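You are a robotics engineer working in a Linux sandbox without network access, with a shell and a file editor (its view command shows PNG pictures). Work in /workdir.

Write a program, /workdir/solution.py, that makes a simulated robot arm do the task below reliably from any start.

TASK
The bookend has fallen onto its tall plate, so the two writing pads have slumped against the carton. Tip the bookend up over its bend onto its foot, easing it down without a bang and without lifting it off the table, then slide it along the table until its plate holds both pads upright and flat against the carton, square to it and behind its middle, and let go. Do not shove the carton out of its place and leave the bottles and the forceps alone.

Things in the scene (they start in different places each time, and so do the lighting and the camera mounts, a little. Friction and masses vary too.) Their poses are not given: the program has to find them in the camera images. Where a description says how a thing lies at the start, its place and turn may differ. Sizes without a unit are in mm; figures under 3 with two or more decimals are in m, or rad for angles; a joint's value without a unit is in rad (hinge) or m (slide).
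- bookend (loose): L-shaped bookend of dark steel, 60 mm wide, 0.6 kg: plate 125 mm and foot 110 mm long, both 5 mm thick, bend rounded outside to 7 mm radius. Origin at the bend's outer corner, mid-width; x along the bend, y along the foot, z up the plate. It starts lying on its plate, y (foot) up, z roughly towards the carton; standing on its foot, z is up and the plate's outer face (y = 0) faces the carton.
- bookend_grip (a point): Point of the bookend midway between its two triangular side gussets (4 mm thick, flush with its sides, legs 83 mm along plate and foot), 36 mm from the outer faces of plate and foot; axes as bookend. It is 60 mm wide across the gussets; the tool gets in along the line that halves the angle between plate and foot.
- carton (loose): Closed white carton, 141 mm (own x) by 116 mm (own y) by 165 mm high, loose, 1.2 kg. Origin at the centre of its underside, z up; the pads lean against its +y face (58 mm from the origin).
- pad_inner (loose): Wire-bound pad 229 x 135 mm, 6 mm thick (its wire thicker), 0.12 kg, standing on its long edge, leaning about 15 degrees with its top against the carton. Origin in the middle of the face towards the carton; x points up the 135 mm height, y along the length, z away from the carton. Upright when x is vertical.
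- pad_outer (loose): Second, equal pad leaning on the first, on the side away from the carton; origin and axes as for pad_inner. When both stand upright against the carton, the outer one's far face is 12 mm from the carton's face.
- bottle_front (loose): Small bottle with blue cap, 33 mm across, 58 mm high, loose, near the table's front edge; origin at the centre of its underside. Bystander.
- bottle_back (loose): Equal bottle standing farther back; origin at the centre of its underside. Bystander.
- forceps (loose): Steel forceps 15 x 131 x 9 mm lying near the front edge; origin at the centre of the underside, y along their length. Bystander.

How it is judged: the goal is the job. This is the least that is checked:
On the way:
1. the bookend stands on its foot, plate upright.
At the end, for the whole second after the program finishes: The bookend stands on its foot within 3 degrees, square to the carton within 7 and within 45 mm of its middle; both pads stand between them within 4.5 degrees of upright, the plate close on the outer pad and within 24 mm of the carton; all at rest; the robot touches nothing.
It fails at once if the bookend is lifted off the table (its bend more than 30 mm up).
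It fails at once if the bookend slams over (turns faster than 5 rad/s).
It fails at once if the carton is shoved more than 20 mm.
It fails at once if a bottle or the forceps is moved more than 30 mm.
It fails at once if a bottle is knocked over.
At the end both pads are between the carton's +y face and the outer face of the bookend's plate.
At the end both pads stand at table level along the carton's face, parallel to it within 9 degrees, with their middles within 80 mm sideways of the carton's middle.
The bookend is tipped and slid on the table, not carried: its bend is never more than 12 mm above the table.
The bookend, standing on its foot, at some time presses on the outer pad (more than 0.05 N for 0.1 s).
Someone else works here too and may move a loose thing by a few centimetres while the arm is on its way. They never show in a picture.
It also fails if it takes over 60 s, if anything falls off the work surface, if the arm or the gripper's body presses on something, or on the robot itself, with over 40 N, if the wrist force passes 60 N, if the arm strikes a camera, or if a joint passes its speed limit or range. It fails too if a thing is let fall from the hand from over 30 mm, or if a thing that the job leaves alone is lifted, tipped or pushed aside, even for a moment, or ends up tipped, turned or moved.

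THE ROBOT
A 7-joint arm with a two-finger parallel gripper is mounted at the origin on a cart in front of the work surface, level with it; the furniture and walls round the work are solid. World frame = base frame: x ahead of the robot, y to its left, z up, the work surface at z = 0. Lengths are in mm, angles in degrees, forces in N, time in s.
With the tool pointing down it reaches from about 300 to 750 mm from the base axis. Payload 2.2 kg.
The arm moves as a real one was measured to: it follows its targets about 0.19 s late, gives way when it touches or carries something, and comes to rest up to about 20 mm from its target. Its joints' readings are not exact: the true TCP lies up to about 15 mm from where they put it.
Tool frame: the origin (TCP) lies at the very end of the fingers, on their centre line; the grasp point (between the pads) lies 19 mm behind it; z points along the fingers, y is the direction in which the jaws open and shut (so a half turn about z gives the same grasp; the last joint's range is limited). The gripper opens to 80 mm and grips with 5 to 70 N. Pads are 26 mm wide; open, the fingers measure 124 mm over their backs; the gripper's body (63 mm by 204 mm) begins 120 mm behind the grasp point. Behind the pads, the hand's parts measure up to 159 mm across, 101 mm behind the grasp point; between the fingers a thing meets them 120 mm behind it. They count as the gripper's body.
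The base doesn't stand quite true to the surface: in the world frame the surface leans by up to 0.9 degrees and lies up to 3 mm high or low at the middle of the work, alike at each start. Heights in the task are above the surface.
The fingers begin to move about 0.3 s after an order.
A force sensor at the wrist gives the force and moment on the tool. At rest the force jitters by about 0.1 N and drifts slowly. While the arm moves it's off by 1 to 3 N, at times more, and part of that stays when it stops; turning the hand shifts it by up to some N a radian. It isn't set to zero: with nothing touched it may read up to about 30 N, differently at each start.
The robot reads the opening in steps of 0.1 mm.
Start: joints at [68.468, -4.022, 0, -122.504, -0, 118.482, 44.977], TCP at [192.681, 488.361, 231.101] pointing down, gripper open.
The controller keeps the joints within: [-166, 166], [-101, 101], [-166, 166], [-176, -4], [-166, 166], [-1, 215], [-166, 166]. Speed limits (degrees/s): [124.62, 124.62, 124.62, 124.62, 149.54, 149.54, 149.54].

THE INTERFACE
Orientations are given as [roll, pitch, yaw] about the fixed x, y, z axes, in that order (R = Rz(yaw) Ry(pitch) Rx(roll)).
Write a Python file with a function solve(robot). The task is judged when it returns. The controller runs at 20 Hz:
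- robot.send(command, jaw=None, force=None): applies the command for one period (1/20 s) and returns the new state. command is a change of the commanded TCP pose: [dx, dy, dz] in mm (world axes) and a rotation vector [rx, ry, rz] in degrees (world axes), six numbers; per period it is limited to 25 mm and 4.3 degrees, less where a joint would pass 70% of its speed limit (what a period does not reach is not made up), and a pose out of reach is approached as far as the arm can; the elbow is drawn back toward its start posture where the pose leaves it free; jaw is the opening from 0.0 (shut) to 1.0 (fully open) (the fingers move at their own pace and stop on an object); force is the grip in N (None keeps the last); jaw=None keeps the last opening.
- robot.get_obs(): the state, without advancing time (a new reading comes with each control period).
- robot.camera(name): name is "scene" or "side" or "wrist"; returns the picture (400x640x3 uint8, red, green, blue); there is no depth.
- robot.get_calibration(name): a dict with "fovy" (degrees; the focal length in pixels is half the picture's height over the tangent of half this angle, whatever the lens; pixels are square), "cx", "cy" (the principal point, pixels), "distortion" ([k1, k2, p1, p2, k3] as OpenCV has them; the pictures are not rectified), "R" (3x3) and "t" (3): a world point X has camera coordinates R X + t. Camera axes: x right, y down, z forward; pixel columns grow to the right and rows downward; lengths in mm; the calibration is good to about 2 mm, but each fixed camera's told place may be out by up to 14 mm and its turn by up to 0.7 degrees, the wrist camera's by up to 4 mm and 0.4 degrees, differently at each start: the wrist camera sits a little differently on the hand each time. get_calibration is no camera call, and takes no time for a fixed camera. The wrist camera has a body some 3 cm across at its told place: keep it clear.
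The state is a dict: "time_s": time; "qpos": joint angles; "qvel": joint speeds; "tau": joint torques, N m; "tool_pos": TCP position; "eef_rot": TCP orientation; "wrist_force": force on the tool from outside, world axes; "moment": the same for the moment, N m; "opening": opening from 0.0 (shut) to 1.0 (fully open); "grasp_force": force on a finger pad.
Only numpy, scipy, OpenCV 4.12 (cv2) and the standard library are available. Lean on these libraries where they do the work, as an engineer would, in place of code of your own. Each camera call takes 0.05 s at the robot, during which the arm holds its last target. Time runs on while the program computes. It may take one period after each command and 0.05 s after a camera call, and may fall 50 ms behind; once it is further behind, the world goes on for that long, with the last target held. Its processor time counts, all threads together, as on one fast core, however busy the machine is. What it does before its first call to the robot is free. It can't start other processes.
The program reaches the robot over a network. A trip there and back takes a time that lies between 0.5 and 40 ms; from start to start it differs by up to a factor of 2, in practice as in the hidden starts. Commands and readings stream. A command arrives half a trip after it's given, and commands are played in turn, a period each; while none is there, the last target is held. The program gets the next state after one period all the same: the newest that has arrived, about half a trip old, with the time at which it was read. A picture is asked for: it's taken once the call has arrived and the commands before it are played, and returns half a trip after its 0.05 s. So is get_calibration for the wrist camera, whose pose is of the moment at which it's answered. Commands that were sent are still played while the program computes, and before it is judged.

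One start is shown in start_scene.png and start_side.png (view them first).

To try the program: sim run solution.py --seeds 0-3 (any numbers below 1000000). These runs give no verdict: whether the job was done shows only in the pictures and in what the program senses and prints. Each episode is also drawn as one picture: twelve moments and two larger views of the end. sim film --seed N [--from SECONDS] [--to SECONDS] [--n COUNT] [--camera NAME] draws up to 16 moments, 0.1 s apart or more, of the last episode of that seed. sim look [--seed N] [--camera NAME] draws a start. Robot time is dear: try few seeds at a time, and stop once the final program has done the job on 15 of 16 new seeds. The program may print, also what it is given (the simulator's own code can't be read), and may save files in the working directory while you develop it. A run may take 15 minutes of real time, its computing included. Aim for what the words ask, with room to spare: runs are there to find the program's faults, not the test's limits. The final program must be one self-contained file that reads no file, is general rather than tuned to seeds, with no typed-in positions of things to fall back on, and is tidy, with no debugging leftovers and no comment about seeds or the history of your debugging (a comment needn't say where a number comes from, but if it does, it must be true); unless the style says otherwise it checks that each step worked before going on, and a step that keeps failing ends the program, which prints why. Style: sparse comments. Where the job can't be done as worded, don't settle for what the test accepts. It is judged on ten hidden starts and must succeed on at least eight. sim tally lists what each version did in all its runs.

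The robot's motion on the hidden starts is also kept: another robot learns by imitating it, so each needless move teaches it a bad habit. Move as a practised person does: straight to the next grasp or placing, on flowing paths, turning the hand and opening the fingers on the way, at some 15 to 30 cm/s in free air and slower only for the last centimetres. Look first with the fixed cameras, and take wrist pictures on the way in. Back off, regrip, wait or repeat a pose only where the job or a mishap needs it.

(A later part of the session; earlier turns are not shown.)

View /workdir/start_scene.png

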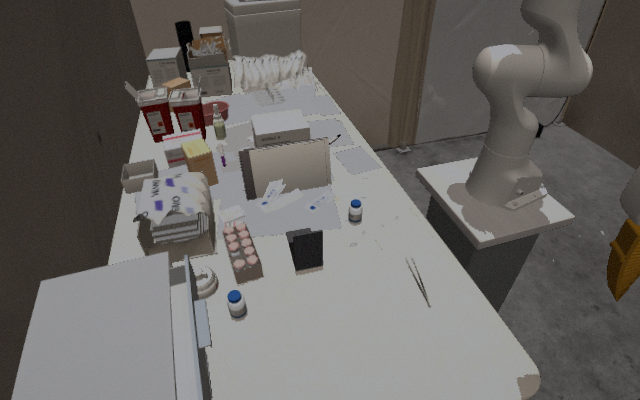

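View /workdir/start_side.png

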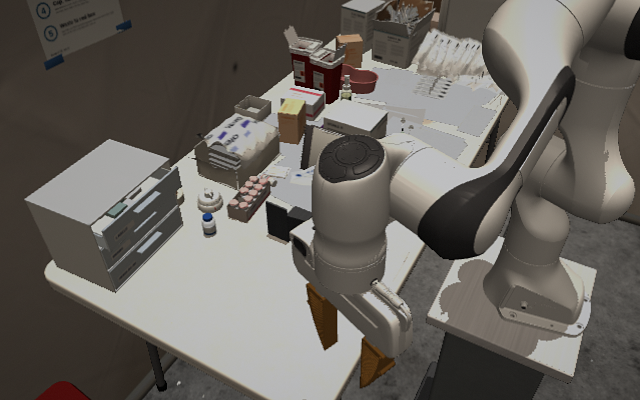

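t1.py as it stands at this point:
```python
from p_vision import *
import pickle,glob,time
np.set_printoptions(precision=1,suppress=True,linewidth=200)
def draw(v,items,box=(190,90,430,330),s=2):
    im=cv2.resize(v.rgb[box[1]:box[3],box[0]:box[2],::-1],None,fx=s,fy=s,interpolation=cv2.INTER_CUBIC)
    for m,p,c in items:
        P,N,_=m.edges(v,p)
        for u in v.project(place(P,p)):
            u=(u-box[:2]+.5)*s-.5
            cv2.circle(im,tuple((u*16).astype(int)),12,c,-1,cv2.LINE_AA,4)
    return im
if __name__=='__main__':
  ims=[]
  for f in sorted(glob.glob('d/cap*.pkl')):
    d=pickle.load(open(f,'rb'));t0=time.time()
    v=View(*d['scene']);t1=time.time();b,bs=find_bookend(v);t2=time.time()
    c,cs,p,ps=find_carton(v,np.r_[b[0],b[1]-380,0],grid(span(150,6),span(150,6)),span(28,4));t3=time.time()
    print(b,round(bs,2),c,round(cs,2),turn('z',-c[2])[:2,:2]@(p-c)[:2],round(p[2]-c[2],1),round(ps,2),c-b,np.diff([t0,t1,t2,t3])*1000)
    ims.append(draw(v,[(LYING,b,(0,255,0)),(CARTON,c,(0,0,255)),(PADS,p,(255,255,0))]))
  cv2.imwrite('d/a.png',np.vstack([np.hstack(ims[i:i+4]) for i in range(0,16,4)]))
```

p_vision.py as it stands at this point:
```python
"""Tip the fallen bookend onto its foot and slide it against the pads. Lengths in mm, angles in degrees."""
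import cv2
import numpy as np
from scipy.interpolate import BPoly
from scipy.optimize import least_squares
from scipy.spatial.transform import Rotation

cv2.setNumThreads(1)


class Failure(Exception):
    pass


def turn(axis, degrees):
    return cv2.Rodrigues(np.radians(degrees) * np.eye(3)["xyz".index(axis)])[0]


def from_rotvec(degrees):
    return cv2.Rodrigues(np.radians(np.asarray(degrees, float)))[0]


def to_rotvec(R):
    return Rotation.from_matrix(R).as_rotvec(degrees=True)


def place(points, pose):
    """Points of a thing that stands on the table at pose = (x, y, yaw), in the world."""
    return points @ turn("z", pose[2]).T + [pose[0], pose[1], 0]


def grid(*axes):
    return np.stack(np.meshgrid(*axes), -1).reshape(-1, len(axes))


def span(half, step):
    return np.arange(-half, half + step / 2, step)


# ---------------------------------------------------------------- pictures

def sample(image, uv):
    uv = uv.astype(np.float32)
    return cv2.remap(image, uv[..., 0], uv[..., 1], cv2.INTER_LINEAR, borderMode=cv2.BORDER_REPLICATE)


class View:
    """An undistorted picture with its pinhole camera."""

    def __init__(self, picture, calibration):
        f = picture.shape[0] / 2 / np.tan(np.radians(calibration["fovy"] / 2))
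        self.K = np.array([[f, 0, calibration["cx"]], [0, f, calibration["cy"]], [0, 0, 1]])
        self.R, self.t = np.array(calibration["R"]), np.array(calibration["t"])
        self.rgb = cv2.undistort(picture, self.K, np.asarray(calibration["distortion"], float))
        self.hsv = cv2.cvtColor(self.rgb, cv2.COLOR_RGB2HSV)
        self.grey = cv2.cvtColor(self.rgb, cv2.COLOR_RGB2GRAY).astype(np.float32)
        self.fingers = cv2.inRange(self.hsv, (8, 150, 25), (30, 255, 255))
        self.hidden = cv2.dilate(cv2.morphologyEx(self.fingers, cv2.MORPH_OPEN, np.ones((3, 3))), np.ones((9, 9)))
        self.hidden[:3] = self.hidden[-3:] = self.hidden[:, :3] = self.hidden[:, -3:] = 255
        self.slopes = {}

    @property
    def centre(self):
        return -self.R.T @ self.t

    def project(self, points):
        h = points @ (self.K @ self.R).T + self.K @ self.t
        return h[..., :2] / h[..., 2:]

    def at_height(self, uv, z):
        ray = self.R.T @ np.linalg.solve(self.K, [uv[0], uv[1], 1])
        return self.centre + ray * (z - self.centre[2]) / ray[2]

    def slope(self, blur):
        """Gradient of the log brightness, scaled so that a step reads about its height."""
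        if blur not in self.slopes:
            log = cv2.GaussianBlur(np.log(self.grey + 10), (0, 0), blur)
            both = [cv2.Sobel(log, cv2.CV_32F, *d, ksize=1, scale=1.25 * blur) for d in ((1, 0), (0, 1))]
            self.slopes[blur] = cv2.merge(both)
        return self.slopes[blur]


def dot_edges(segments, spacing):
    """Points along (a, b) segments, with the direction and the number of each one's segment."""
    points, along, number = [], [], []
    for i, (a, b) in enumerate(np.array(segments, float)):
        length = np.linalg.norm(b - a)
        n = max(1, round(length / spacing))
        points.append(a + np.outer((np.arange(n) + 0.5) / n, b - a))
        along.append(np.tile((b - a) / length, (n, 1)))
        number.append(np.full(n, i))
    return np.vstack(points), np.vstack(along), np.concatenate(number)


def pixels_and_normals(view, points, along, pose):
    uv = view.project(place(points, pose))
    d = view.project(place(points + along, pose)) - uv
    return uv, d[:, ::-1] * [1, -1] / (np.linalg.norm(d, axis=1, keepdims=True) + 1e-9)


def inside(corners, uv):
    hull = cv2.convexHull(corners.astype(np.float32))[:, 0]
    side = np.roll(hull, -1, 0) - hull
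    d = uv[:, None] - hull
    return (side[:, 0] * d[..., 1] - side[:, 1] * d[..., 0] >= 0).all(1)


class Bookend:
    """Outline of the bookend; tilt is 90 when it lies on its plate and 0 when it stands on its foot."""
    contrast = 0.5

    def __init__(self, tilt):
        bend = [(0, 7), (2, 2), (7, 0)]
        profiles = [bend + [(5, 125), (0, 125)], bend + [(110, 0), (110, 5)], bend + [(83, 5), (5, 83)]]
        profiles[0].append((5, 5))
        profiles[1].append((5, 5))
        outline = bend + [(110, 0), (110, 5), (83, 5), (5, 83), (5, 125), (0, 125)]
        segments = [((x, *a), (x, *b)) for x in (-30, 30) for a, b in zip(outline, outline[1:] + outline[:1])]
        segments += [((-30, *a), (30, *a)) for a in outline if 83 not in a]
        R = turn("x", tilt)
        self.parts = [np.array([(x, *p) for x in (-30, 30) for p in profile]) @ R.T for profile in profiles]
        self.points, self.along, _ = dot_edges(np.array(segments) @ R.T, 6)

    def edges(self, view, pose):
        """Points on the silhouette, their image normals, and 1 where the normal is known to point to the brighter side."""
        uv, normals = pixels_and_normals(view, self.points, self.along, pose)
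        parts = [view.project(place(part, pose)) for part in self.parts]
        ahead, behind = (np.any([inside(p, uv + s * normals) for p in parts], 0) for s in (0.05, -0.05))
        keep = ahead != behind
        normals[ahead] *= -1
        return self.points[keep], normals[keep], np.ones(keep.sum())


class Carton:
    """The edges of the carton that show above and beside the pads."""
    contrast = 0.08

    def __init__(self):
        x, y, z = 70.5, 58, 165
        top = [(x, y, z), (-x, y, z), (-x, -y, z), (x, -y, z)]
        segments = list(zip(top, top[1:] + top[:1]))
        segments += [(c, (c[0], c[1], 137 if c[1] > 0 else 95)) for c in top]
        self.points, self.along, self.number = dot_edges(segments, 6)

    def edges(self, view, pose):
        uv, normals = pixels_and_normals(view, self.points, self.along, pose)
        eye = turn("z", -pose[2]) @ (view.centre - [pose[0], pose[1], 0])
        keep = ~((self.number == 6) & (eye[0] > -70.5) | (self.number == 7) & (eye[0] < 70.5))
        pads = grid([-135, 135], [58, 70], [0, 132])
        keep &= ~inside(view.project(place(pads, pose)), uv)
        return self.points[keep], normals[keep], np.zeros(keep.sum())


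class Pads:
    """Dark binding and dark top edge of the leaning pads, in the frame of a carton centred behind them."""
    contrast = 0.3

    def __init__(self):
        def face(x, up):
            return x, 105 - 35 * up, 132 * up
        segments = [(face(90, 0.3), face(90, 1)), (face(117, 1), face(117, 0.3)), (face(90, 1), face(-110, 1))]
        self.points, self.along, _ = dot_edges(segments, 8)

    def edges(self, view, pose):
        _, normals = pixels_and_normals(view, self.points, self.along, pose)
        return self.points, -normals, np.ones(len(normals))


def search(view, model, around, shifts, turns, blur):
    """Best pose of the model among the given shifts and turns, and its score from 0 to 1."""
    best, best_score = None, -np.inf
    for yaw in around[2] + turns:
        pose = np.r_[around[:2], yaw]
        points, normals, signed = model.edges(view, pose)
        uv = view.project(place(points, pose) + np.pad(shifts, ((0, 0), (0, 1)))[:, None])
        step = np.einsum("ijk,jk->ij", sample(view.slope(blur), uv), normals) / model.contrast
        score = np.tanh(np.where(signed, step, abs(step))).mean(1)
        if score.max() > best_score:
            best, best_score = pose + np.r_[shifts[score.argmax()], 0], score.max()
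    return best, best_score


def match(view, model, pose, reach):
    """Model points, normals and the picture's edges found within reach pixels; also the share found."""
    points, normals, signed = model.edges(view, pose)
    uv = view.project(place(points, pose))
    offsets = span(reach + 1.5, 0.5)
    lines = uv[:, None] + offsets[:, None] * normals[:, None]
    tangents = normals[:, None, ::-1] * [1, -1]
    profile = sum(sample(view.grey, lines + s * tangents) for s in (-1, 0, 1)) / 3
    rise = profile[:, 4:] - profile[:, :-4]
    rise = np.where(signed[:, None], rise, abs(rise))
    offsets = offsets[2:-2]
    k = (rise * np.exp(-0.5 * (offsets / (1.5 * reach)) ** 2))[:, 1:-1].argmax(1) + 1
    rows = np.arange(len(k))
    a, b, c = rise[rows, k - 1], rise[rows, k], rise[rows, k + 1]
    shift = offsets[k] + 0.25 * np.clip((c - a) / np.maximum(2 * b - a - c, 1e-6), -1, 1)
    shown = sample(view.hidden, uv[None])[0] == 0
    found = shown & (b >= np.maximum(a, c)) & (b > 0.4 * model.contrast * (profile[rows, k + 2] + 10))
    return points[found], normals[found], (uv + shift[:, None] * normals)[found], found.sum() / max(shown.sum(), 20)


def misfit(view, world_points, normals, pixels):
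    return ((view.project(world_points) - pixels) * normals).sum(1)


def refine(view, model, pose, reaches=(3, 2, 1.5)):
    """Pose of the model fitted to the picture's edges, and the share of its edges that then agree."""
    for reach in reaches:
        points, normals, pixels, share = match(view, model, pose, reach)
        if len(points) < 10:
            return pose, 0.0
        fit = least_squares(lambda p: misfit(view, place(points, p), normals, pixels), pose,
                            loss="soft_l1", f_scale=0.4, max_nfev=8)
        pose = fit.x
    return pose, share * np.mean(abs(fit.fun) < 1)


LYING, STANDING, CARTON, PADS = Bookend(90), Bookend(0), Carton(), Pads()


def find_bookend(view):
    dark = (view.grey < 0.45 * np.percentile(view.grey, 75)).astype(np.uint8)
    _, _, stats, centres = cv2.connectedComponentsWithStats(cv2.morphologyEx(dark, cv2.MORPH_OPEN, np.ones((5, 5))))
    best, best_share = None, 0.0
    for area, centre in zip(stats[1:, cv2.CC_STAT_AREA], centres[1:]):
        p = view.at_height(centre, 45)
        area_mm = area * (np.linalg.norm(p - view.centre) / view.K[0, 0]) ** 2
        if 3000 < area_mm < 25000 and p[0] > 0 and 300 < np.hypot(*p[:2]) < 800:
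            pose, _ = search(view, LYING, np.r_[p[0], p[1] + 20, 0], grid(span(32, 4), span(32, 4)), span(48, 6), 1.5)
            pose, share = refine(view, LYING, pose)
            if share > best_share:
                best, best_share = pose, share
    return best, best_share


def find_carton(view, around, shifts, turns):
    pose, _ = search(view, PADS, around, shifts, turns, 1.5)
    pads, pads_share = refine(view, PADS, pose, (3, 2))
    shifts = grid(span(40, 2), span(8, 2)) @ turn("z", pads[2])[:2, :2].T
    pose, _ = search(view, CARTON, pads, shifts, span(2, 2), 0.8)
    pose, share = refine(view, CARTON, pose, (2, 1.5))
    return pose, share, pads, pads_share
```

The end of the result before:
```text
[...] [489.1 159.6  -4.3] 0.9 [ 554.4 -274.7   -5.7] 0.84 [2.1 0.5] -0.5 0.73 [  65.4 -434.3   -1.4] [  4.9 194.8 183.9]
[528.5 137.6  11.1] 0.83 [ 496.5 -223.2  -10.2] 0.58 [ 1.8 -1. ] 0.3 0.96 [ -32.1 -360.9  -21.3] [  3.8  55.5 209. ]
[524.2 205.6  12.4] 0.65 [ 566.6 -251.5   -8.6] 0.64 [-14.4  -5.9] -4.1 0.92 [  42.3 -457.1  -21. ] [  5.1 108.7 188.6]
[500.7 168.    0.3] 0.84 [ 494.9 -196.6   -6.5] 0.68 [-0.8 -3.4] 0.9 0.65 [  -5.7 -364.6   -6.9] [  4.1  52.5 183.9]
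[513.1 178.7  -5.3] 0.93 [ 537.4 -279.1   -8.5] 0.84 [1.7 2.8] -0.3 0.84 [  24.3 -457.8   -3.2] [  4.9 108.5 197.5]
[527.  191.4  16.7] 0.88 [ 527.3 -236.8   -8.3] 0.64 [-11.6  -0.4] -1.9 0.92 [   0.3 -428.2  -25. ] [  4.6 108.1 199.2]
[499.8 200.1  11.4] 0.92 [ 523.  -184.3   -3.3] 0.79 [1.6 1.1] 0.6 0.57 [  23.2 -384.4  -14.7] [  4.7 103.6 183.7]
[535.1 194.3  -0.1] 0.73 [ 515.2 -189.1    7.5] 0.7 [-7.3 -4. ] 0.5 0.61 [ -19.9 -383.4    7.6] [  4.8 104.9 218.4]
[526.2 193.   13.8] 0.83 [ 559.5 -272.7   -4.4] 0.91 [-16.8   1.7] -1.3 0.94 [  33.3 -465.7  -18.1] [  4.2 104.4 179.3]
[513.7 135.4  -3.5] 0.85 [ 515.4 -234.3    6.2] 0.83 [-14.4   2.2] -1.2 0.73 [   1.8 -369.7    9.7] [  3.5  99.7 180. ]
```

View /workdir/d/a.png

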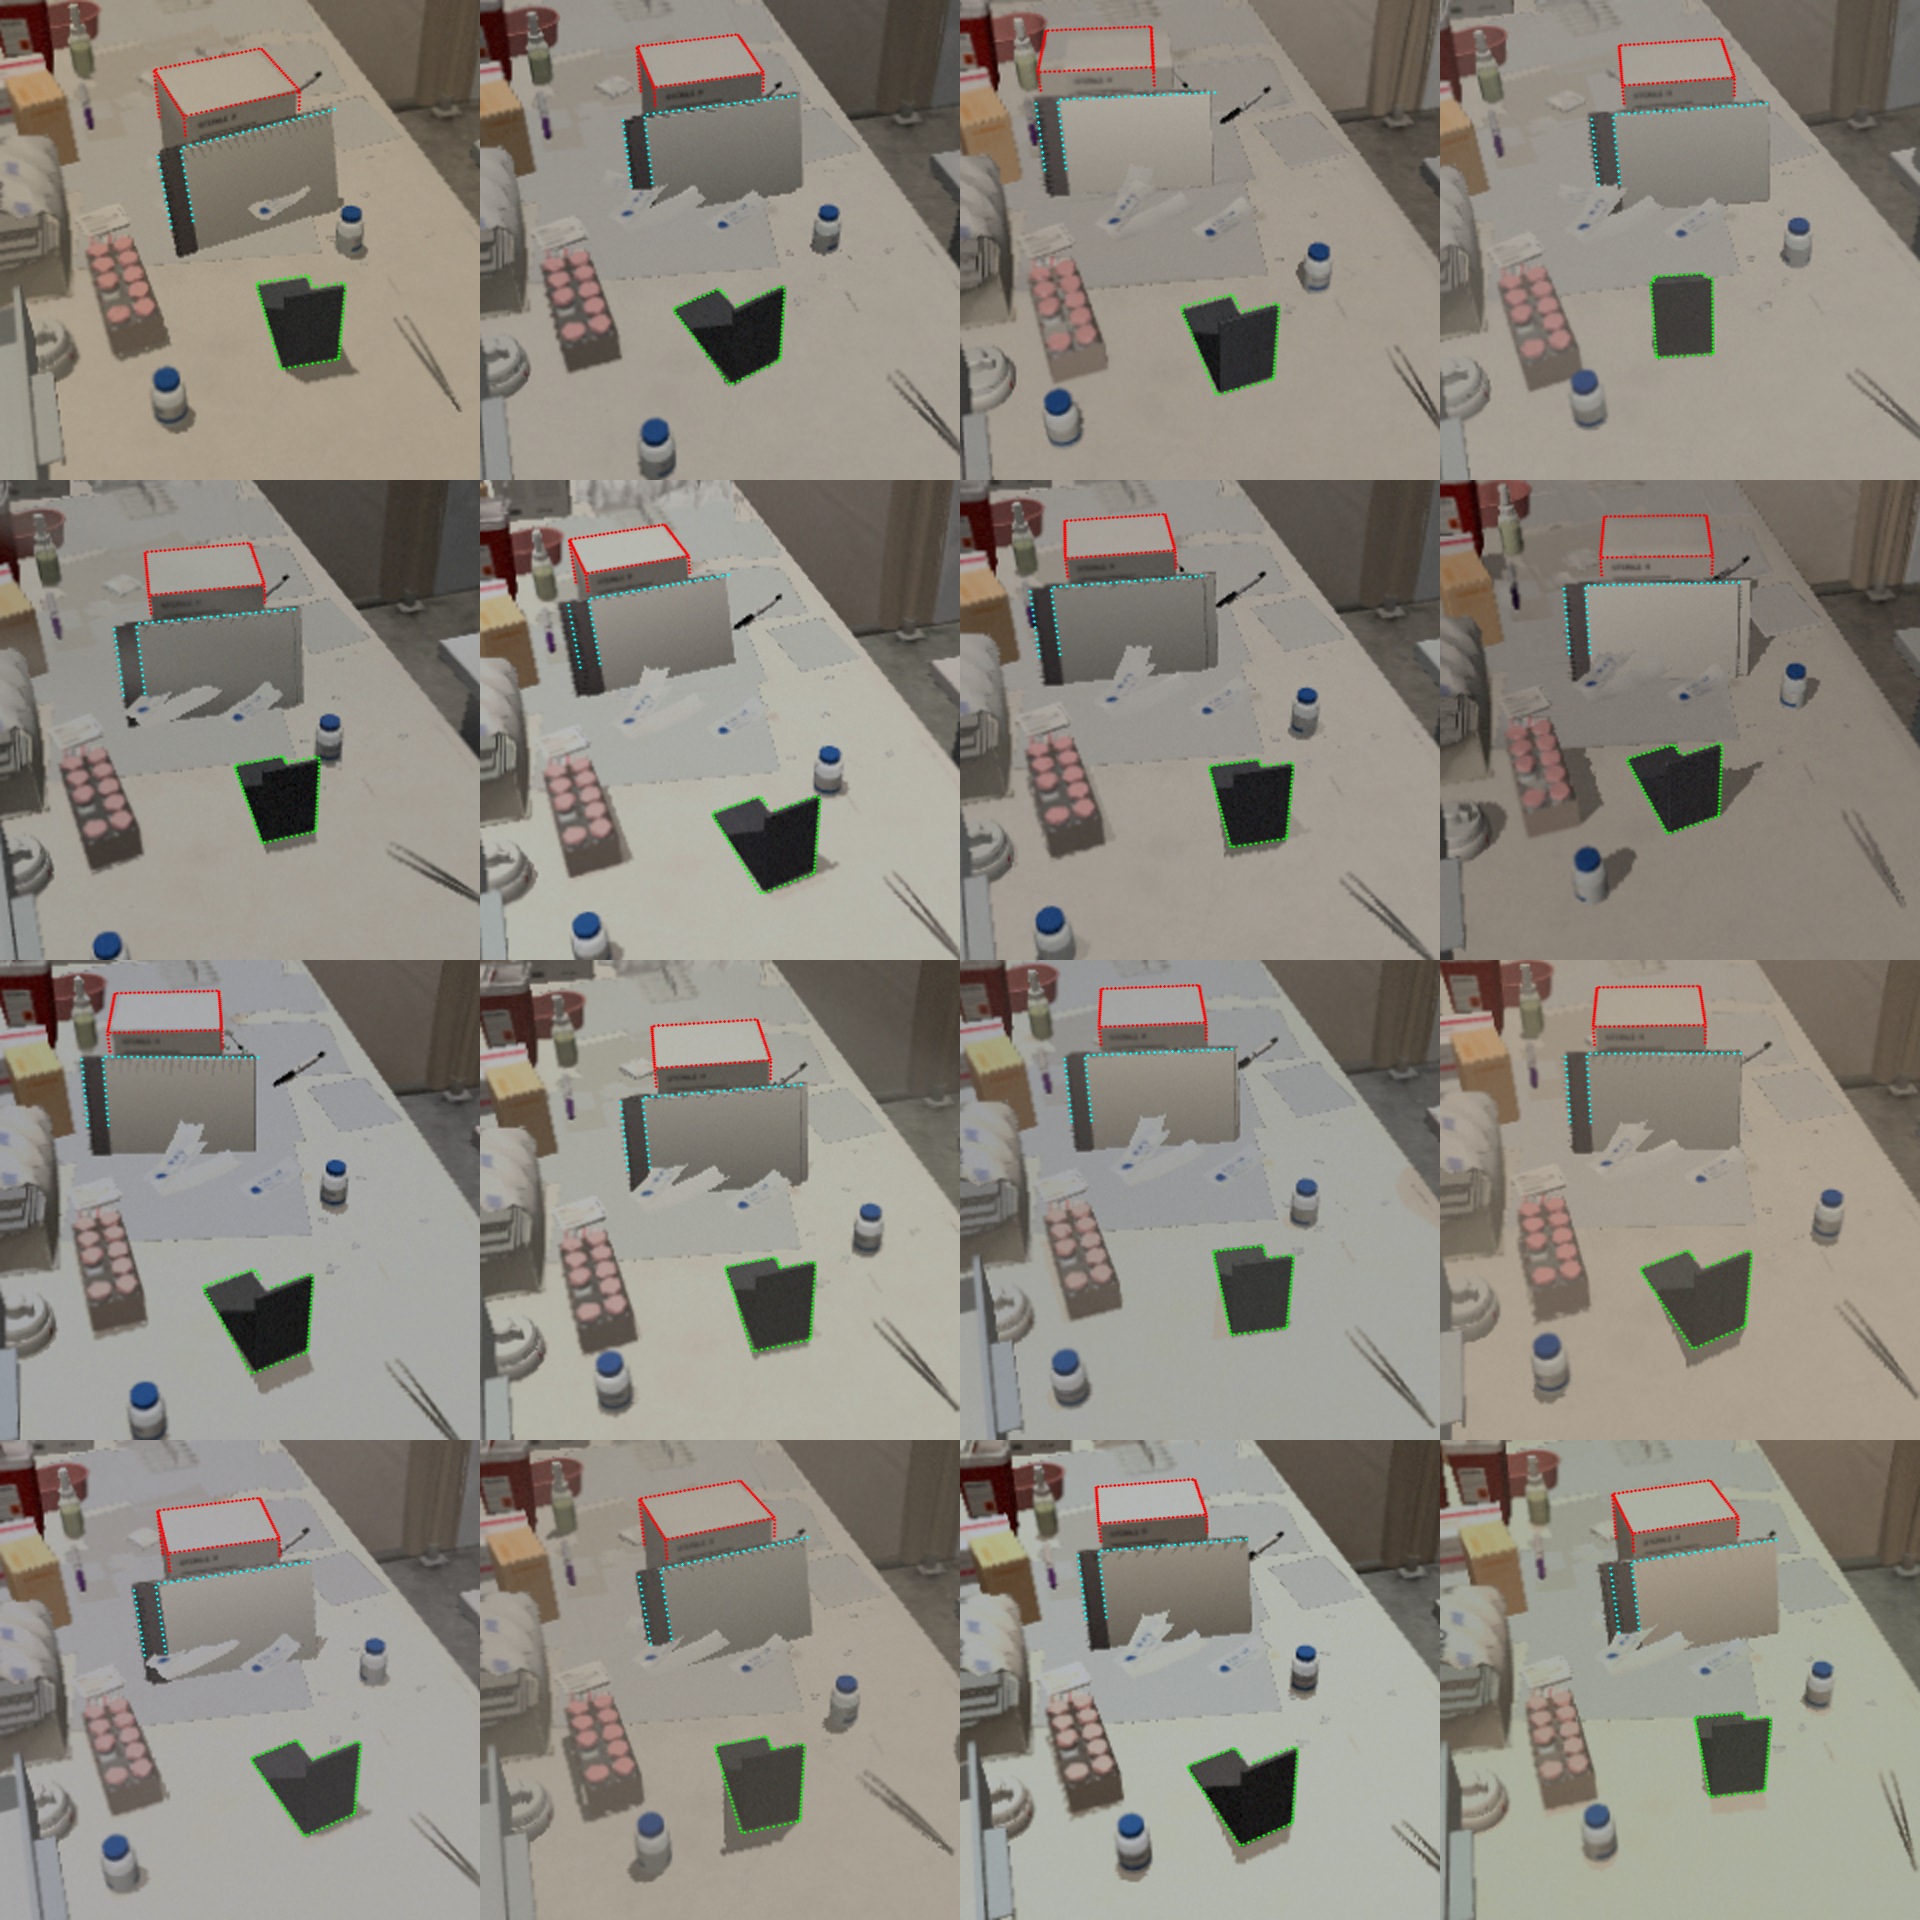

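```bash
cd /workdir; cat > t2.py <<'E'
from t1 import *
for f in ['d/ex_538.pkl','d/ex_525.pkl']:
    log,pics=pickle.load(open(f,'rb'))
    t=np.array([l[2]['time_s'] for l in log]);c=np.array([l[0] for l in log]);m=np.array([l[2]['tool_pos'] for l in log])
    print(t[20:32].round(3).tolist(),[round(p[3]['time_s'],3) for p in pics[:8]])
    tt=np.arange(0,t[-1],.005)
    def sim(d,tau):
        u=c[np.minimum(np.searchsorted(t,tt-d+.05,side='right')-1,len(t)-1).clip(0)];y=u.copy()
        for i in range(1,len(y)): y[i]=y[i-1]+(u[i]-y[i-1])*(1-np.exp(-.005/tau))
        return np.stack([np.interp(t,tt,y[:,k]) for k in range(3)],1)
    r=sorted([(np.std(sim(d,tau)-m,0)[1],d,tau) for d in np.arange(0,.2,.025) for tau in np.arange(.02,.22,.02)])
    print(r[:3]);e=m-sim(*r[0][1:]);print(e[::8].T)
    for n,im,cal,o in pics:
        if n=='wrist':
            v=View(im,cal);b,s=find_bookend(v);print(o['time_s'],b,s)
    for n,im,cal,o in pics:
        if n!='wrist':
            v=View(im,cal);b,s=find_bookend(v);cc=find_carton(v,np.r_[500,-220,0],grid(span(150,6),span(150,6)),span(28,4));print(n,round(o['time_s'],1),b,round(s,2),cc[0],round(cc[1],2),cc[2],round(cc[3],2))
E
OMP_NUM_THREADS=1 python3 t2.py
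```

```text
[1.167, 1.217, 1.267, 1.317, 1.367, 1.625, 1.675, 1.725, 1.775, 1.825, 1.875, 1.925] [0.058, 0.117, 1.45, 1.517, 1.575, 2.158, 2.217, 2.283]
[(np.float64(3.511391571179271), np.float64(0.17500000000000002), np.float64(0.08)), (np.float64(3.5641597703792836), np.float64(0.17500000000000002), np.float64(0.06)), (np.float64(3.6108835517782585), np.float64(0.15000000000000002), np.float64(0.1))]
[[ -1.2  -2.3   0.4   5.6   0.   -7.8  -3.7  -4.9  -4.5  -4.5  -4.5  -5.3  -6.6  -5.6  -6.1  -5.6  -5.5  -2.6  -2.   -9.4 -14.3 -12.9  -8.1  -2.9  -0.8  -1.9   1.8   3.    2.9  -0.9  -2.8  -2.7]
 [ -2.9  -1.8  -0.5  -2.3  -0.4  -5.9  -6.4  -7.3  -3.9  -3.8  -3.5  -2.   -3.6  -8.4  -3.5  -2.1   0.3  -1.    0.4   7.5  -1.2   0.6  -0.1  -0.8  -2.9  -3.5  -0.8   2.4  -0.3   1.4   3.4   3.2]
 [ -3.8  -4.2  -8.2  -6.9  -6.7  -6.4  -7.   -6.3  -7.3  -7.1  -7.   -3.8  -5.5 -10.5  -9.4  -8.6  -8.1 -10.8  -8.6  -5.1  -3.1  -8.  -11.7 -10.1  -6.5  -5.3  -4.9  -9.5  -7.7  -7.8  -7.8  -7.7]]
1.45 None 0.0
2.1583 None 0.0
2.8583 None 0.0
4.5667 [513.4 179.5  19.8] 0.7671232876712328
7.025 [509.4 181.3  19.6] 0.75
8.7417 [514.5 175.4  19.2] 0.36585365853658536
11.2 [ 614.5 -391.8    8.1] 0.4096385542168675
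14.1583 None 0.0
scene 0.1 [524.7 175.3  16.4] 0.81 [ 492.8 -214.2    1.3] 0.83 [ 489.5 -216.4    1. ] 0.69
side 0.1 [523.1 159.   31. ] 0.6 [ 508.7 -224.1  -19.2] 0.34 [ 478.3 -204.5  -19.9] 0.57
scene 1.5 [524.7 175.4  16.4] 0.81 [ 492.9 -214.1    1.3] 0.83 [ 489.5 -216.6    1. ] 0.73
side 1.6 [523.8 157.7  36. ] 0.91 [ 342.2 -124.6   -0.9] 0.34 [ 369.8 -133.     2.6] 0.35
scene 2.2 [512.  196.4  16.7] 0.84 [ 492.8 -214.2    1.3] 0.81 [ 489.4 -217.1    1. ] 0.73
side 2.3 [510.9 181.8  18.4] 0.96 [ 447.7 -240.6   -5.6] 0.4 [ 406.  -242.    -2.1] 0.37
scene 2.9 [511.7 196.1  16.7] 0.82 [ 492.1 -213.7    0.7] 0.57 [ 489.6 -216.7    1.1] 0.81
side 3.0 [507.4 178.4  38.5] 0.5 [-3308.7  -245.6    -2.1] 0.0 [-3268.7  -237.7    -0.1] 0.77
scene 4.6 [512.1 196.4  16.3] 0.81 [ 495.4 -210.6    2.6] 0.6 [ 484.8 -222.1   -1.6] 0.87
side 4.7 None 0.0 [ 495.6 -238.9    2.2] 0.81 [ 497.  -241.5    0.7] 0.71
scene 7.1 [512.  196.5  16.7] 0.84 [ 439.  -183.5  -16.9] 0.32 [ 470. -202.  -16.] 0.0
side 7.2 [510.3 183.1  18.4] 0.9 [ 457.6 -239.7    0.9] 0.54 [ 497.2 -244.6   -0.9] 0.5
scene 8.8 [511.6 195.9  16.5] 0.77 [397.5 -60.7  15.3] 0.17 [362. -76.  16.] 0.0
side 8.9 [510.7 182.1  18.6] 0.88 [ 495.7 -238.5    1.6] 0.78 [ 497.4 -241.1    1.8] 0.65
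scene 11.3 None 0.0 [ 492.8 -214.2    1.3] 0.8 [ 488.9 -216.9    0.6] 0.76
side 11.3 [510.2 182.9  18.7] 0.67 [ 457.2 -238.4    1.2] 0.46 [ 414.  -242.5   -2.4] 0.41
scene 14.2 [510.6 195.   17.5] 0.75 [ 492.8 -214.1    1.3] 0.81 [ 486.1 -217.5   -1.2] 0.39
side 14.3 [511.2 181.4  18.3] 0.85 [ 456.8 -240.     0.5] 0.44 [ 434.5 -243.6   -4.5] 0.33
[1.167, 1.217, 1.267, 1.317, 1.367, 1.617, 1.667, 1.717, 1.767, 1.817, 1.867, 1.917] [0.058, 0.117, 1.442, 1.508, 1.567, 2.142, 2.208, 2.275]
[(np.float64(3.3612410785113127), np.float64(0.17500000000000002), np.float64(0.08)), (np.float64(3.4601619085889164), np.float64(0.15000000000000002), np.float64(0.1)), (np.float64(3.501304991390303), np.float64(0.17500000000000002), np.float64(0.06))]
[[ -1.2  -2.3   0.3   5.4   0.6  -6.7  -4.9  -4.7  -4.4  -4.4  -4.4  -5.3  -6.9  -4.8  -5.5  -5.6  -5.7  -3.4  -5.2  -9.7 -14.3 -12.8  -8.   -2.6  -0.6  -1.6   2.1   3.1   3.   -0.9  -2.9  -2.8]
 [ -2.9  -1.8  -0.5  -2.2  -1.   -5.6  -6.7  -6.8  -4.   -3.9  -3.7  -1.8  -3.1  -8.3  -3.9  -2.8  -0.6  -1.   -0.3   6.7  -2.   -0.1  -0.6  -1.   -3.   -3.7  -0.6   2.7   0.2   1.5   3.4   3.2]
 [ -3.8  -4.2  -8.1  -7.   -6.7  -7.1  -6.6  -6.5  -7.2  -7.1  -7.   -3.8  -5.4  -9.9  -9.2  -9.   -8.7 -11.   -9.5  -5.1  -2.7  -7.7 -11.6 -10.1  -6.5  -5.3  -5.1  -9.4  -7.6  -7.6  -7.6  -7.5]]
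1.4417 None 0.0
2.1417 None 0.0
2.8583 None 0.0
4.5583 None 0.0
7.0083 [512.1 176.1   0.1] 0.6235294117647059
8.7083 None 0.0
11.175 [520.  174.3 -12.5] 0.40579710144927533
14.125 None 0.0
scene 0.1 [523.8 191.7  -3. ] 0.64 [ 537.5 -118.2    8.2] 0.53 [ 530.2 -123.5    9.6] 0.96
side 0.1 [ 449.4 -258.6   -0.1] 0.37 [ 540.  -132.9   13.6] 0.48 [ 520.9 -143.7   15.3] 0.78
scene 1.5 [523.7 191.5  -2.9] 0.65 [ 537.1 -118.1    8.8] 0.58 [ 530.2 -123.5    9.6] 0.96
side 1.6 [502.6 181.8   0.6] 0.91 [ 335.6 -112.9   22.9] 0.33 [ 354.5 -106.7   22.3] 0.2
scene 2.2 [523.7 191.4  -2.9] 0.64 [ 538.  -117.8    7.8] 0.5 [ 530.2 -123.4    9.6] 0.96
side 2.3 [503.8 181.8  -1.7] 0.77 [ 486.4 -267.7  -18.8] 0.35 [ 465.4 -268.8  -17.1] 0.27
scene 2.9 [523.9 191.6  -2.9] 0.62 [ 536.3 -118.2    9.8] 0.78 [ 530.8 -123.7    9.9] 1.0
side 3.0 [503.1 182.6  -1.2] 0.92 [ 520.  -136.1   11.6] 0.54 [ 514.  -140.7   10.4] 0.92
scene 4.6 [524.3 192.   -3.1] 0.74 [ 536.8 -118.6    9.8] 0.58 [ 530.3 -123.3    9.6] 0.95
side 4.7 [503.5 182.3  -1.3] 0.88 [ 520.4 -137.    10.4] 0.73 [ 512.8 -141.4    9.9] 0.86
scene 7.1 [523.8 191.1  -2.9] 0.59 [ 536.9 -126.     8.1] 0.34 [ 529.1 -121.6    8.9] 1.0
side 7.1 [503.7 182.   -1. ] 0.81 [ 519.7 -135.3   10.8] 0.62 [ 514.1 -139.8   10.1] 0.86
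scene 8.8 [524.1 191.9  -3.1] 0.74 [ 535.3 -105.6    9.7] 0.34 [522.5 -94.4   4.2] 0.83
side 8.8 [503.2 182.5  -1.2] 0.91 [ 520.3 -136.9   10.4] 0.53 [ 513.1 -141.4   10. ] 0.49
scene 11.2 [597.5  -8.   -2.3] 0.39 [ 537.6 -118.3    8.3] 0.5 [ 530.2 -123.5    9.6] 0.96
side 11.3 [505.7 181.9  -2.3] 0.47 [ 520.4 -141.8   11.5] 0.2 [ 513.  -140.1    9.4] 0.61
scene 14.2 [524. 192.  -3.] 0.68 [ 536.8 -118.8    9.8] 0.55 [ 530.8 -122.5    9.8] 0.78
side 14.2 [503.6 182.4  -1.4] 0.89 [ 541.1 -246.7  -21.1] 0.22 [ 554.2 -252.   -27.2] 0.29
```

```bash
cd /workdir; cat > t3.py <<'E'
from t1 import *
def tips(v):
    m=cv2.morphologyEx(v.fingers,cv2.MORPH_OPEN,np.ones((2,2)))
    n,l,st,ce=cv2.connectedComponentsWithStats(m)
    ii=np.argsort(-st[1:,4])[:2]+1; ii=sorted(ii,key=lambda i:ce[i,0])
    a,b=st[ii[0]],st[ii[1]]
    return a[0]+a[2]-.5,b[0]-.5,a[1]-.5,b[1]-.5
for f in sorted(glob.glob('d/cap*.pkl')):
    d=pickle.load(open(f,'rb'));v=View(*d['wrist']);print(tips(v))
o=d['obs'];R=Rotation.from_euler('xyz',o['eef_rot'],degrees=True).as_matrix()
print(v.project(grid([-13,-8,0,8,13],[-40,40],[0])@R.T+o['tool_pos']))
cv2.imwrite('d/a.png',cv2.resize(np.vstack([v.rgb[200:300,200:420,::-1],cv2.cvtColor(v.fingers[200:300,200:420],8)]),None,fx=5,fy=5))
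E
python3 t3.py
```

View /workdir/d/a.png

```text
(np.float64(232.5), np.float64(366.5), np.float64(227.5), np.float64(257.5))
(np.float64(235.5), np.float64(372.5), np.float64(225.5), np.float64(225.5))
(np.float64(238.5), np.float64(372.5), np.float64(228.5), np.float64(229.5))
(np.float64(238.5), np.float64(373.5), np.float64(229.5), np.float64(228.5))
(np.float64(234.5), np.float64(371.5), np.float64(224.5), np.float64(225.5))
(np.float64(224.5), np.float64(387.5), np.float64(232.5), np.float64(279.5))
(np.float64(239.5), np.float64(375.5), np.float64(225.5), np.float64(251.5))
(np.float64(239.5), np.float64(373.5), np.float64(228.5), np.float64(229.5))
(np.float64(223.5), np.float64(377.5), np.float64(227.5), np.float64(270.5))
(np.float64(234.5), np.float64(369.5), np.float64(226.5), np.float64(226.5))
(np.float64(236.5), np.float64(374.5), np.float64(222.5), np.float64(245.5))
(np.float64(233.5), np.float64(365.5), np.float64(227.5), np.float64(227.5))
(np.float64(237.5), np.float64(374.5), np.float64(227.5), np.float64(227.5))
(np.float64(237.5), np.float64(377.5), np.float64(228.5), np.float64(260.5))
(np.float64(238.5), np.float64(373.5), np.float64(219.5), np.float64(220.5))
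(np.float64(234.5), np.float64(368.5), np.float64(226.5), np.float64(227.5))
[[237.3 261.5]
 [236.8 253.9]
 [236.  241.5]
 [235.2 228.9]
 [234.7 220.9]
 [367.8 261.6]
 [368.1 254. ]
 [368.6 241.6]
 [369.1 229. ]
 [369.4 221. ]]
```

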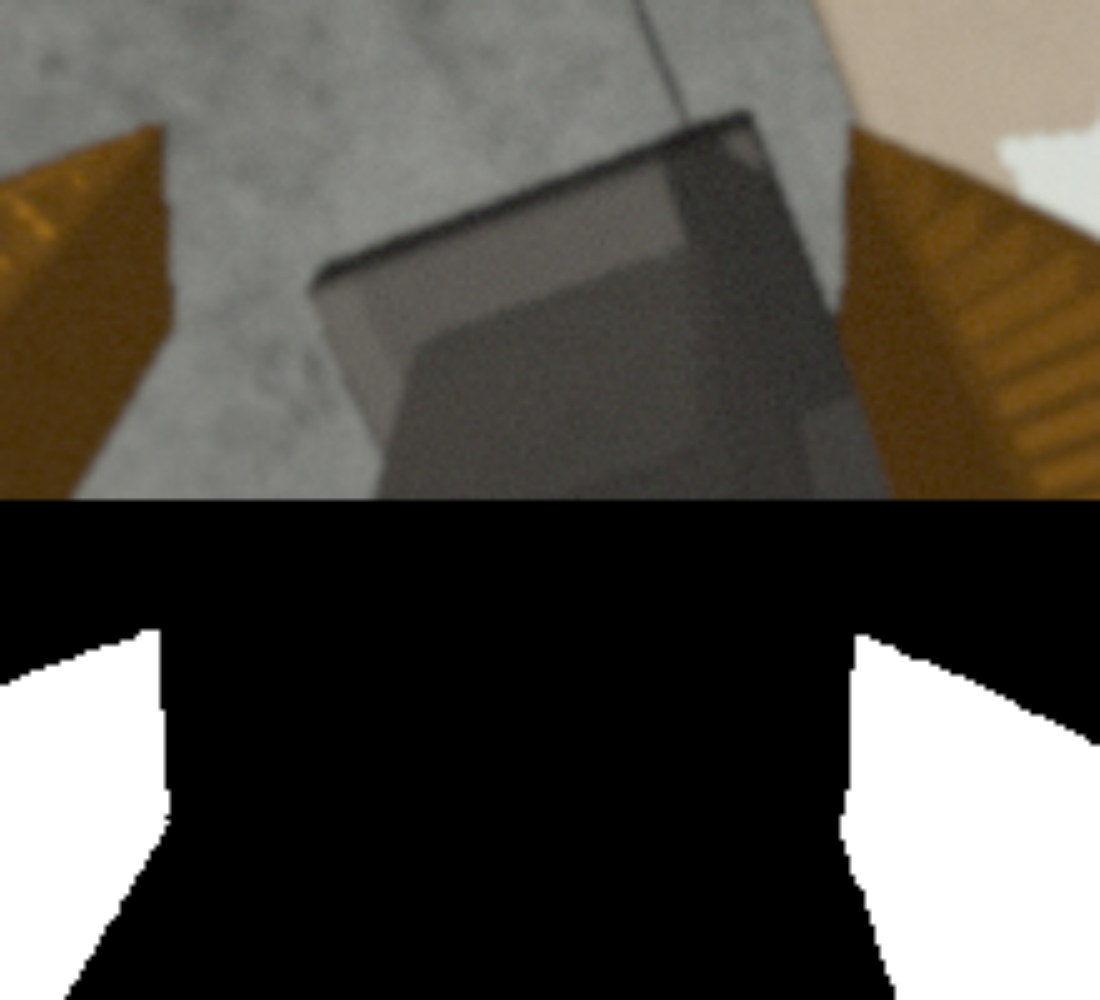

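```bash
cd /workdir; sed -i 's/(8, 150, 25)/(8, 110, 25)/' p_vision.py; cat > p_motion.py <<'E'


def sight_bookend(view, around):
    """Pose (x, y, yaw, z) of the lying bookend in a wrist picture, as the arm's readings place it."""
    pose, _ = search(view, LYING, around[:3], grid(span(56, 4), span(56, 4)), span(15, 7.5), 3.0)
    p, base = np.r_[pose, 0, 0, 0], (view.R, view.t)

    def move_camera(p):
        pivot, lean = np.r_[p[:2], 0], from_rotvec([p[4], p[5], 0])
        view.R, view.t = base[0] @ lean, base[0] @ (pivot - lean @ pivot + [0, 0, p[3]]) + base[1]

    def residuals(p):
        move_camera(p)
        return np.r_[misfit(view, place(points, p), normals, pixels), p[3:] / [15, 0.7, 0.7]]

    for reach in (9, 4, 2):
        move_camera(p)
        points, normals, pixels, share = match(view, LYING, p, reach)
        if len(points) < 15:
            return around, 0.0
        fit = least_squares(residuals, p, loss="soft_l1", f_scale=0.6, max_nfev=6)
        p = fit.x
    print('fit',p.round(1))
    return p[:4], share * np.mean(abs(fit.fun) < 1.5)


# ---------------------------------------------------------------- the arm

DT = 0.05
LAG = 0.2
GRIP_POINT = np.array([0.0, 36.0, 36.0])
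BEND_AXIS = np.array([0.0, 7.0, 7.0])
TOOL_DOWN = np.array([[0.0, 1, 0], [1, 0, 0], [0, 0, -1]])


def ease(u):
    u = np.clip(u, 0, 1)
    return u * u * (3 - 2 * u)


def capped(v, limit):
    return v * min(1.0, limit / (np.linalg.norm(v) + 1e-9))


class Arm:
    """Follows a stream of wanted poses, trimming the commands for the arm's sag and friction."""

    def __init__(self, robot):
        self.robot = robot
        self.states = []
        self.read(robot.get_obs())
        self.wanted = [(self.time, self.p, self.R)]
        self.sent_p, self.sent_R = self.p, self.R
        self.trim_p, self.trim_r = np.zeros(3), np.zeros(3)
        self.wrist = robot.get_calibration("wrist")
        self.mount = self.wrist["R"] @ self.R, self.wrist["R"] @ self.p + self.wrist["t"]

    def read(self, obs):
        self.time, self.p, self.opening = obs["time_s"], np.array(obs["tool_pos"]), 80 * obs["opening"]
        self.R = Rotation.from_euler("xyz", obs["eef_rot"], degrees=True).as_matrix()
        self.wrench = np.r_[obs["wrist_force"], obs["moment"]]
        self.states.append((self.time, self.p, self.R, self.wrench))

    @staticmethod
    def pose_at(track, time):
        track = track[-12:]
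        k = np.interp(time, [s[0] for s in track], range(len(track)))
        a, b, w = track[int(k)], track[min(int(k) + 1, len(track) - 1)], k % 1
        return a[1] + w * (b[1] - a[1]), from_rotvec(w * to_rotvec(b[2] @ a[2].T)) @ a[2]

    def mean_wrench(self, n):
        return np.mean([s[3] for s in self.states[-n:]], 0)

    def step(self, p, R, jaw=None, gain=(0.1, 0.1, 0.1), turn_gain=0.1):
        due_p, due_R = self.pose_at(self.wanted, self.time - LAG)
        self.trim_p = capped(self.trim_p + np.multiply(gain, capped(due_p - self.p, 8)), 35)
        self.trim_r = capped(self.trim_r + turn_gain * capped(to_rotvec(due_R @ self.R.T), 2), 6)
        move = capped(p + self.trim_p - self.sent_p, 22)
        swing = capped(to_rotvec(from_rotvec(self.trim_r) @ R @ self.sent_R.T), 3.5)
        self.sent_p, self.sent_R = self.sent_p + move, from_rotvec(swing) @ self.sent_R
        self.read(self.robot.send(np.r_[move, swing], jaw=jaw, force=60))
        self.wanted.append((self.time, p, R))
        LOG.append(dict(t=self.time,p=p,R=R,mp=self.p,mR=self.R,w=self.wrench,tp=self.trim_p.copy(),tr=self.trim_r.copy(),o=self.opening,ph=PH[0],q=self.robot.get_obs()['qpos']))

    def look(self, name):
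        picture = self.robot.camera(name)
        if name != "wrist":
            return View(picture, self.robot.get_calibration(name))
        self.read(self.robot.get_obs())
        p, R = self.pose_at(self.states, self.time - 0.04)
        R = self.mount[0] @ R.T
        return View(picture, dict(self.wrist, R=R, t=self.mount[1] - R @ p))


def bezier(points):
    return BPoly(np.array(points)[:, None], [0, 1])


def advance(curve, u, distance):
    """Parameter after going on by distance along the curve, and the length then left."""
    us = np.linspace(u, 1, 30)
    lengths = np.r_[0, np.cumsum(np.linalg.norm(np.diff(curve(us), axis=0), axis=1))]
    return np.interp(distance, lengths, us), max(lengths[-1] - distance, 0.0)


def bookend_frame(pose, tilt):
    """Origin and axes of the bookend resting on the table, with the axis of its bend above (x, y) of pose = (x, y, yaw, z)."""
    R = turn("z", pose[2]) @ turn("x", tilt)
    return np.array([pose[0], pose[1], pose[3] + 7]) - R @ BEND_AXIS, R


def solve(robot):
    arm = Arm(robot)
    scene = arm.look("scene")
    b0, share = find_bookend(scene)
    c, cs, pads, ps = find_carton(scene, np.r_[b0[0], b0[1] - 380, 0], grid(span(150, 6), span(150, 6)), span(28, 4))
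    print('b',b0,share,'c',c,cs,pads,ps)
    lean = 40
    def grasp(b):
        Rz = turn("z", b[2])
        R = Rz @ turn("x", lean) @ TOOL_DOWN
        return np.array([b[0], b[1], b[3]]) + Rz @ [0, -36, 36] + 19 * R[:, 2], R
    seen = np.r_[b0, 0]; goal = seen.copy()
    p0, R0 = arm.p, arm.R
    u, v, left = 0, 0, 1e3
    looks = [170, 100, 50]
    PH[0]='in'
    while left > 0:
        goal += capped(0.3 * (seen - goal), 4)
        G, R = grasp(goal)
        above = G - 190 * R[:, 2]
        curve = bezier([p0, (p0 + above) / 2 + [0,0,30], above, G - 90 * R[:, 2], G])
        v = min(v + 30, np.interp(left, [0, 40, 130, 300], [20, 65, 120, 290]))
        u, left = advance(curve, u, v * DT)
        arm.step(curve(u), from_rotvec((1 - ease(u / 0.8)) * to_rotvec(R0 @ R.T)) @ R)
        if looks and left < looks[0]:
            looks.pop(0)
            s, share = sight_bookend(arm.look("wrist"), seen)
            print(round(arm.time,2), left, s.round(1), share)
            if share > 0.6: seen = s
            if len(looks)==2:
                sc=arm.look('scene'); sd=arm.look('side'); b1,_=find_bookend(sc); print('b1',b1)
    PH[0]='close'
    for i in range(6):
        goal += capped(0.3 * (seen - goal), 4); G, R = grasp(goal)
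        arm.step(G, R)
    zero = arm.mean_wrench(3)
    for i in range(20):
        arm.step(G, R, jaw=0.0, gain=0, turn_gain=0)
    print('opening',arm.opening, arm.p-G)
    arm.look('wrist')
    pose = np.r_[place(np.array([0, -7, 0]), goal)[:2], goal[2:]]
    o, B = bookend_frame(pose, 90)
    hp, hR = B.T @ (G - o), B.T @ R
    def hold(pose, tilt, **k):
        o, B = bookend_frame(pose, tilt)
        f = arm.wrench - zero
        arm.trim_p[2] += np.clip(0.1 * (f[2] - 2), -1, 1)
        arm.step(o + B @ hp, B @ hR, gain=(0.1, 0.1, 0), **k)
    PH[0]='tip'
    d = turn("z", pose[2])[:2, 1]
    for i in range(1, 61):
        s = ease(i / 60)
        hold(pose + np.r_[d * 11 * s, 0, 0], 90 * (1 - s))
    pose[:2] += 11 * d
    for i in range(10): hold(pose, 0)
    for n in ('wrist','scene','side'): arm.look(n)
    PH[0]='slide'
    c[:2] += goal[:2] - b1[:2]
    n = turn("z", c[2])[:2, 1]
    end = np.r_[c[:2] + (58 + 7 + 70) * n, c[2], pose[3]]
    for i in range(1, 51):
        hold(pose + ease(i / 50) * (end - pose), 0)
    for i in range(6): hold(end, 0)
    for nm in ('wrist','scene','side'): arm.look(nm)
    PH[0]='push'
    for i in range(1, 67):
        hold(end - np.r_[n * i, 0, 0], 0)
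    for i in range(6): hold(end - np.r_[n * 66, 0, 0], 0)
    for nm in ('wrist','scene','side'): arm.look(nm)
    PH[0]='out'
    _, p, R = arm.wanted[-1]
    for i in range(20): arm.step(p, R, jaw=1.0, gain=0, turn_gain=0)
    for i in range(1, 31): arm.step(p + ease(i / 30) * (-80 * R[:, 2]+[0,0,40]), R)
    for i in range(6): arm.step(*arm.wanted[-1][1:])
    for nm in ('wrist','scene','side'): arm.look(nm)
E
cat > p_dev.py <<'E'


import pickle
LOG=[];PH=[''];PICS=[]
_solve=solve;_look=Arm.look
def look(self,name):
    t0=self.time
    v=_look(self,name);PICS.append(dict(n=name,rgb=v.rgb,K=v.K,R=v.R.copy(),t=v.t.copy(),t0=t0,t1=self.robot.get_obs()['time_s'],p=self.p,Rt=self.R,ph=PH[0]));return v
Arm.look=look
def solve(robot):
    np.set_printoptions(precision=1,suppress=True,linewidth=200)
    key=int(abs(robot.get_calibration('scene')['t'][0])*100)
    print('key',key)
    try: _solve(robot)
    finally: pickle.dump((LOG,PICS),open(f'd/run{key}.pkl','wb'))
E
cat > show.py <<'E'
import pickle,sys,cv2,numpy as np
from p_vision import *
np.set_printoptions(precision=1,suppress=True,linewidth=220,sign=' ',floatmode='fixed')
L,P=pickle.load(open(f'd/run{sys.argv[1]}.pkl','rb'))
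z=[l for l in L if l['ph']=='in'][-1]['w']
st=int(sys.argv[2]) if len(sys.argv)>2 else 3
for i in range(4,len(L),st):
    l=L[i];d=L[i-4]
    if len(sys.argv)>3 and l['ph'] not in sys.argv[3]: continue
    print(f"{l['t']:.2f} {l['ph']:5s}",l['mp'],'e',l['mp']-d['p'],to_rotvec(l['mR']@d['R'].T),'trim',l['tp'],l['tr'],'F',(l['w']-z)[:3],(l['w']-z)[3:]*10,f"{l['o']:.1f}")
ims=[p['rgb'][...,::-1] for p in P]
while len(ims)%3: ims.append(ims[0]*0)
cv2.imwrite('d/a.png',np.vstack([np.hstack(ims[i:i+3]) for i in range(0,len(ims),3)]))
E
cat p_vision.py p_motion.py p_dev.py > dev.py; sim run dev.py --seeds 3
```

```text
seed 3: ran (21.03 s, 0.24 s of it while the program computed)
  peaks (forces smoothed over 0.04 s; joint_speed as a share of its limit): {'wrist_N': 8.27, 'joint_speed': 0.65}; upsets: ['bookend was moved 25 mm at 1.5 s']
  printed:
    key 47124
    b [524.7 175.3  16.5] 0.821917808219178 c [ 493.  -214.1    1.5] 0.8148148148148148 [ 489.5 -216.4    0.9] 0.6530612244897959
    fit [515.7 183.2  19.1   1.   -0.8  -1.1]
    2.27 162.38798424627794 [515.7 183.2  19.1   1. ] 0.8080701754385965
    b1 [512.  196.4  16.6]
    fit [510.3 181.5  19.7  -0.3  -0.9  -0.5]
    3.08 99.03115958478291 [510.3 181.5  19.7  -0.3] 0.8857142857142857
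    fit [509.8 182.5  19.3   1.8  -0.5  -0.9]
    3.74 47.579994908626155 [509.8 182.5  19.3   1.8] 0.9295774647887324
    opening 57.46881987577639 [2.2 3.  0.6]
seed 3 drawn, picture: /workdir/pics/film_19_3.png
1 run
```

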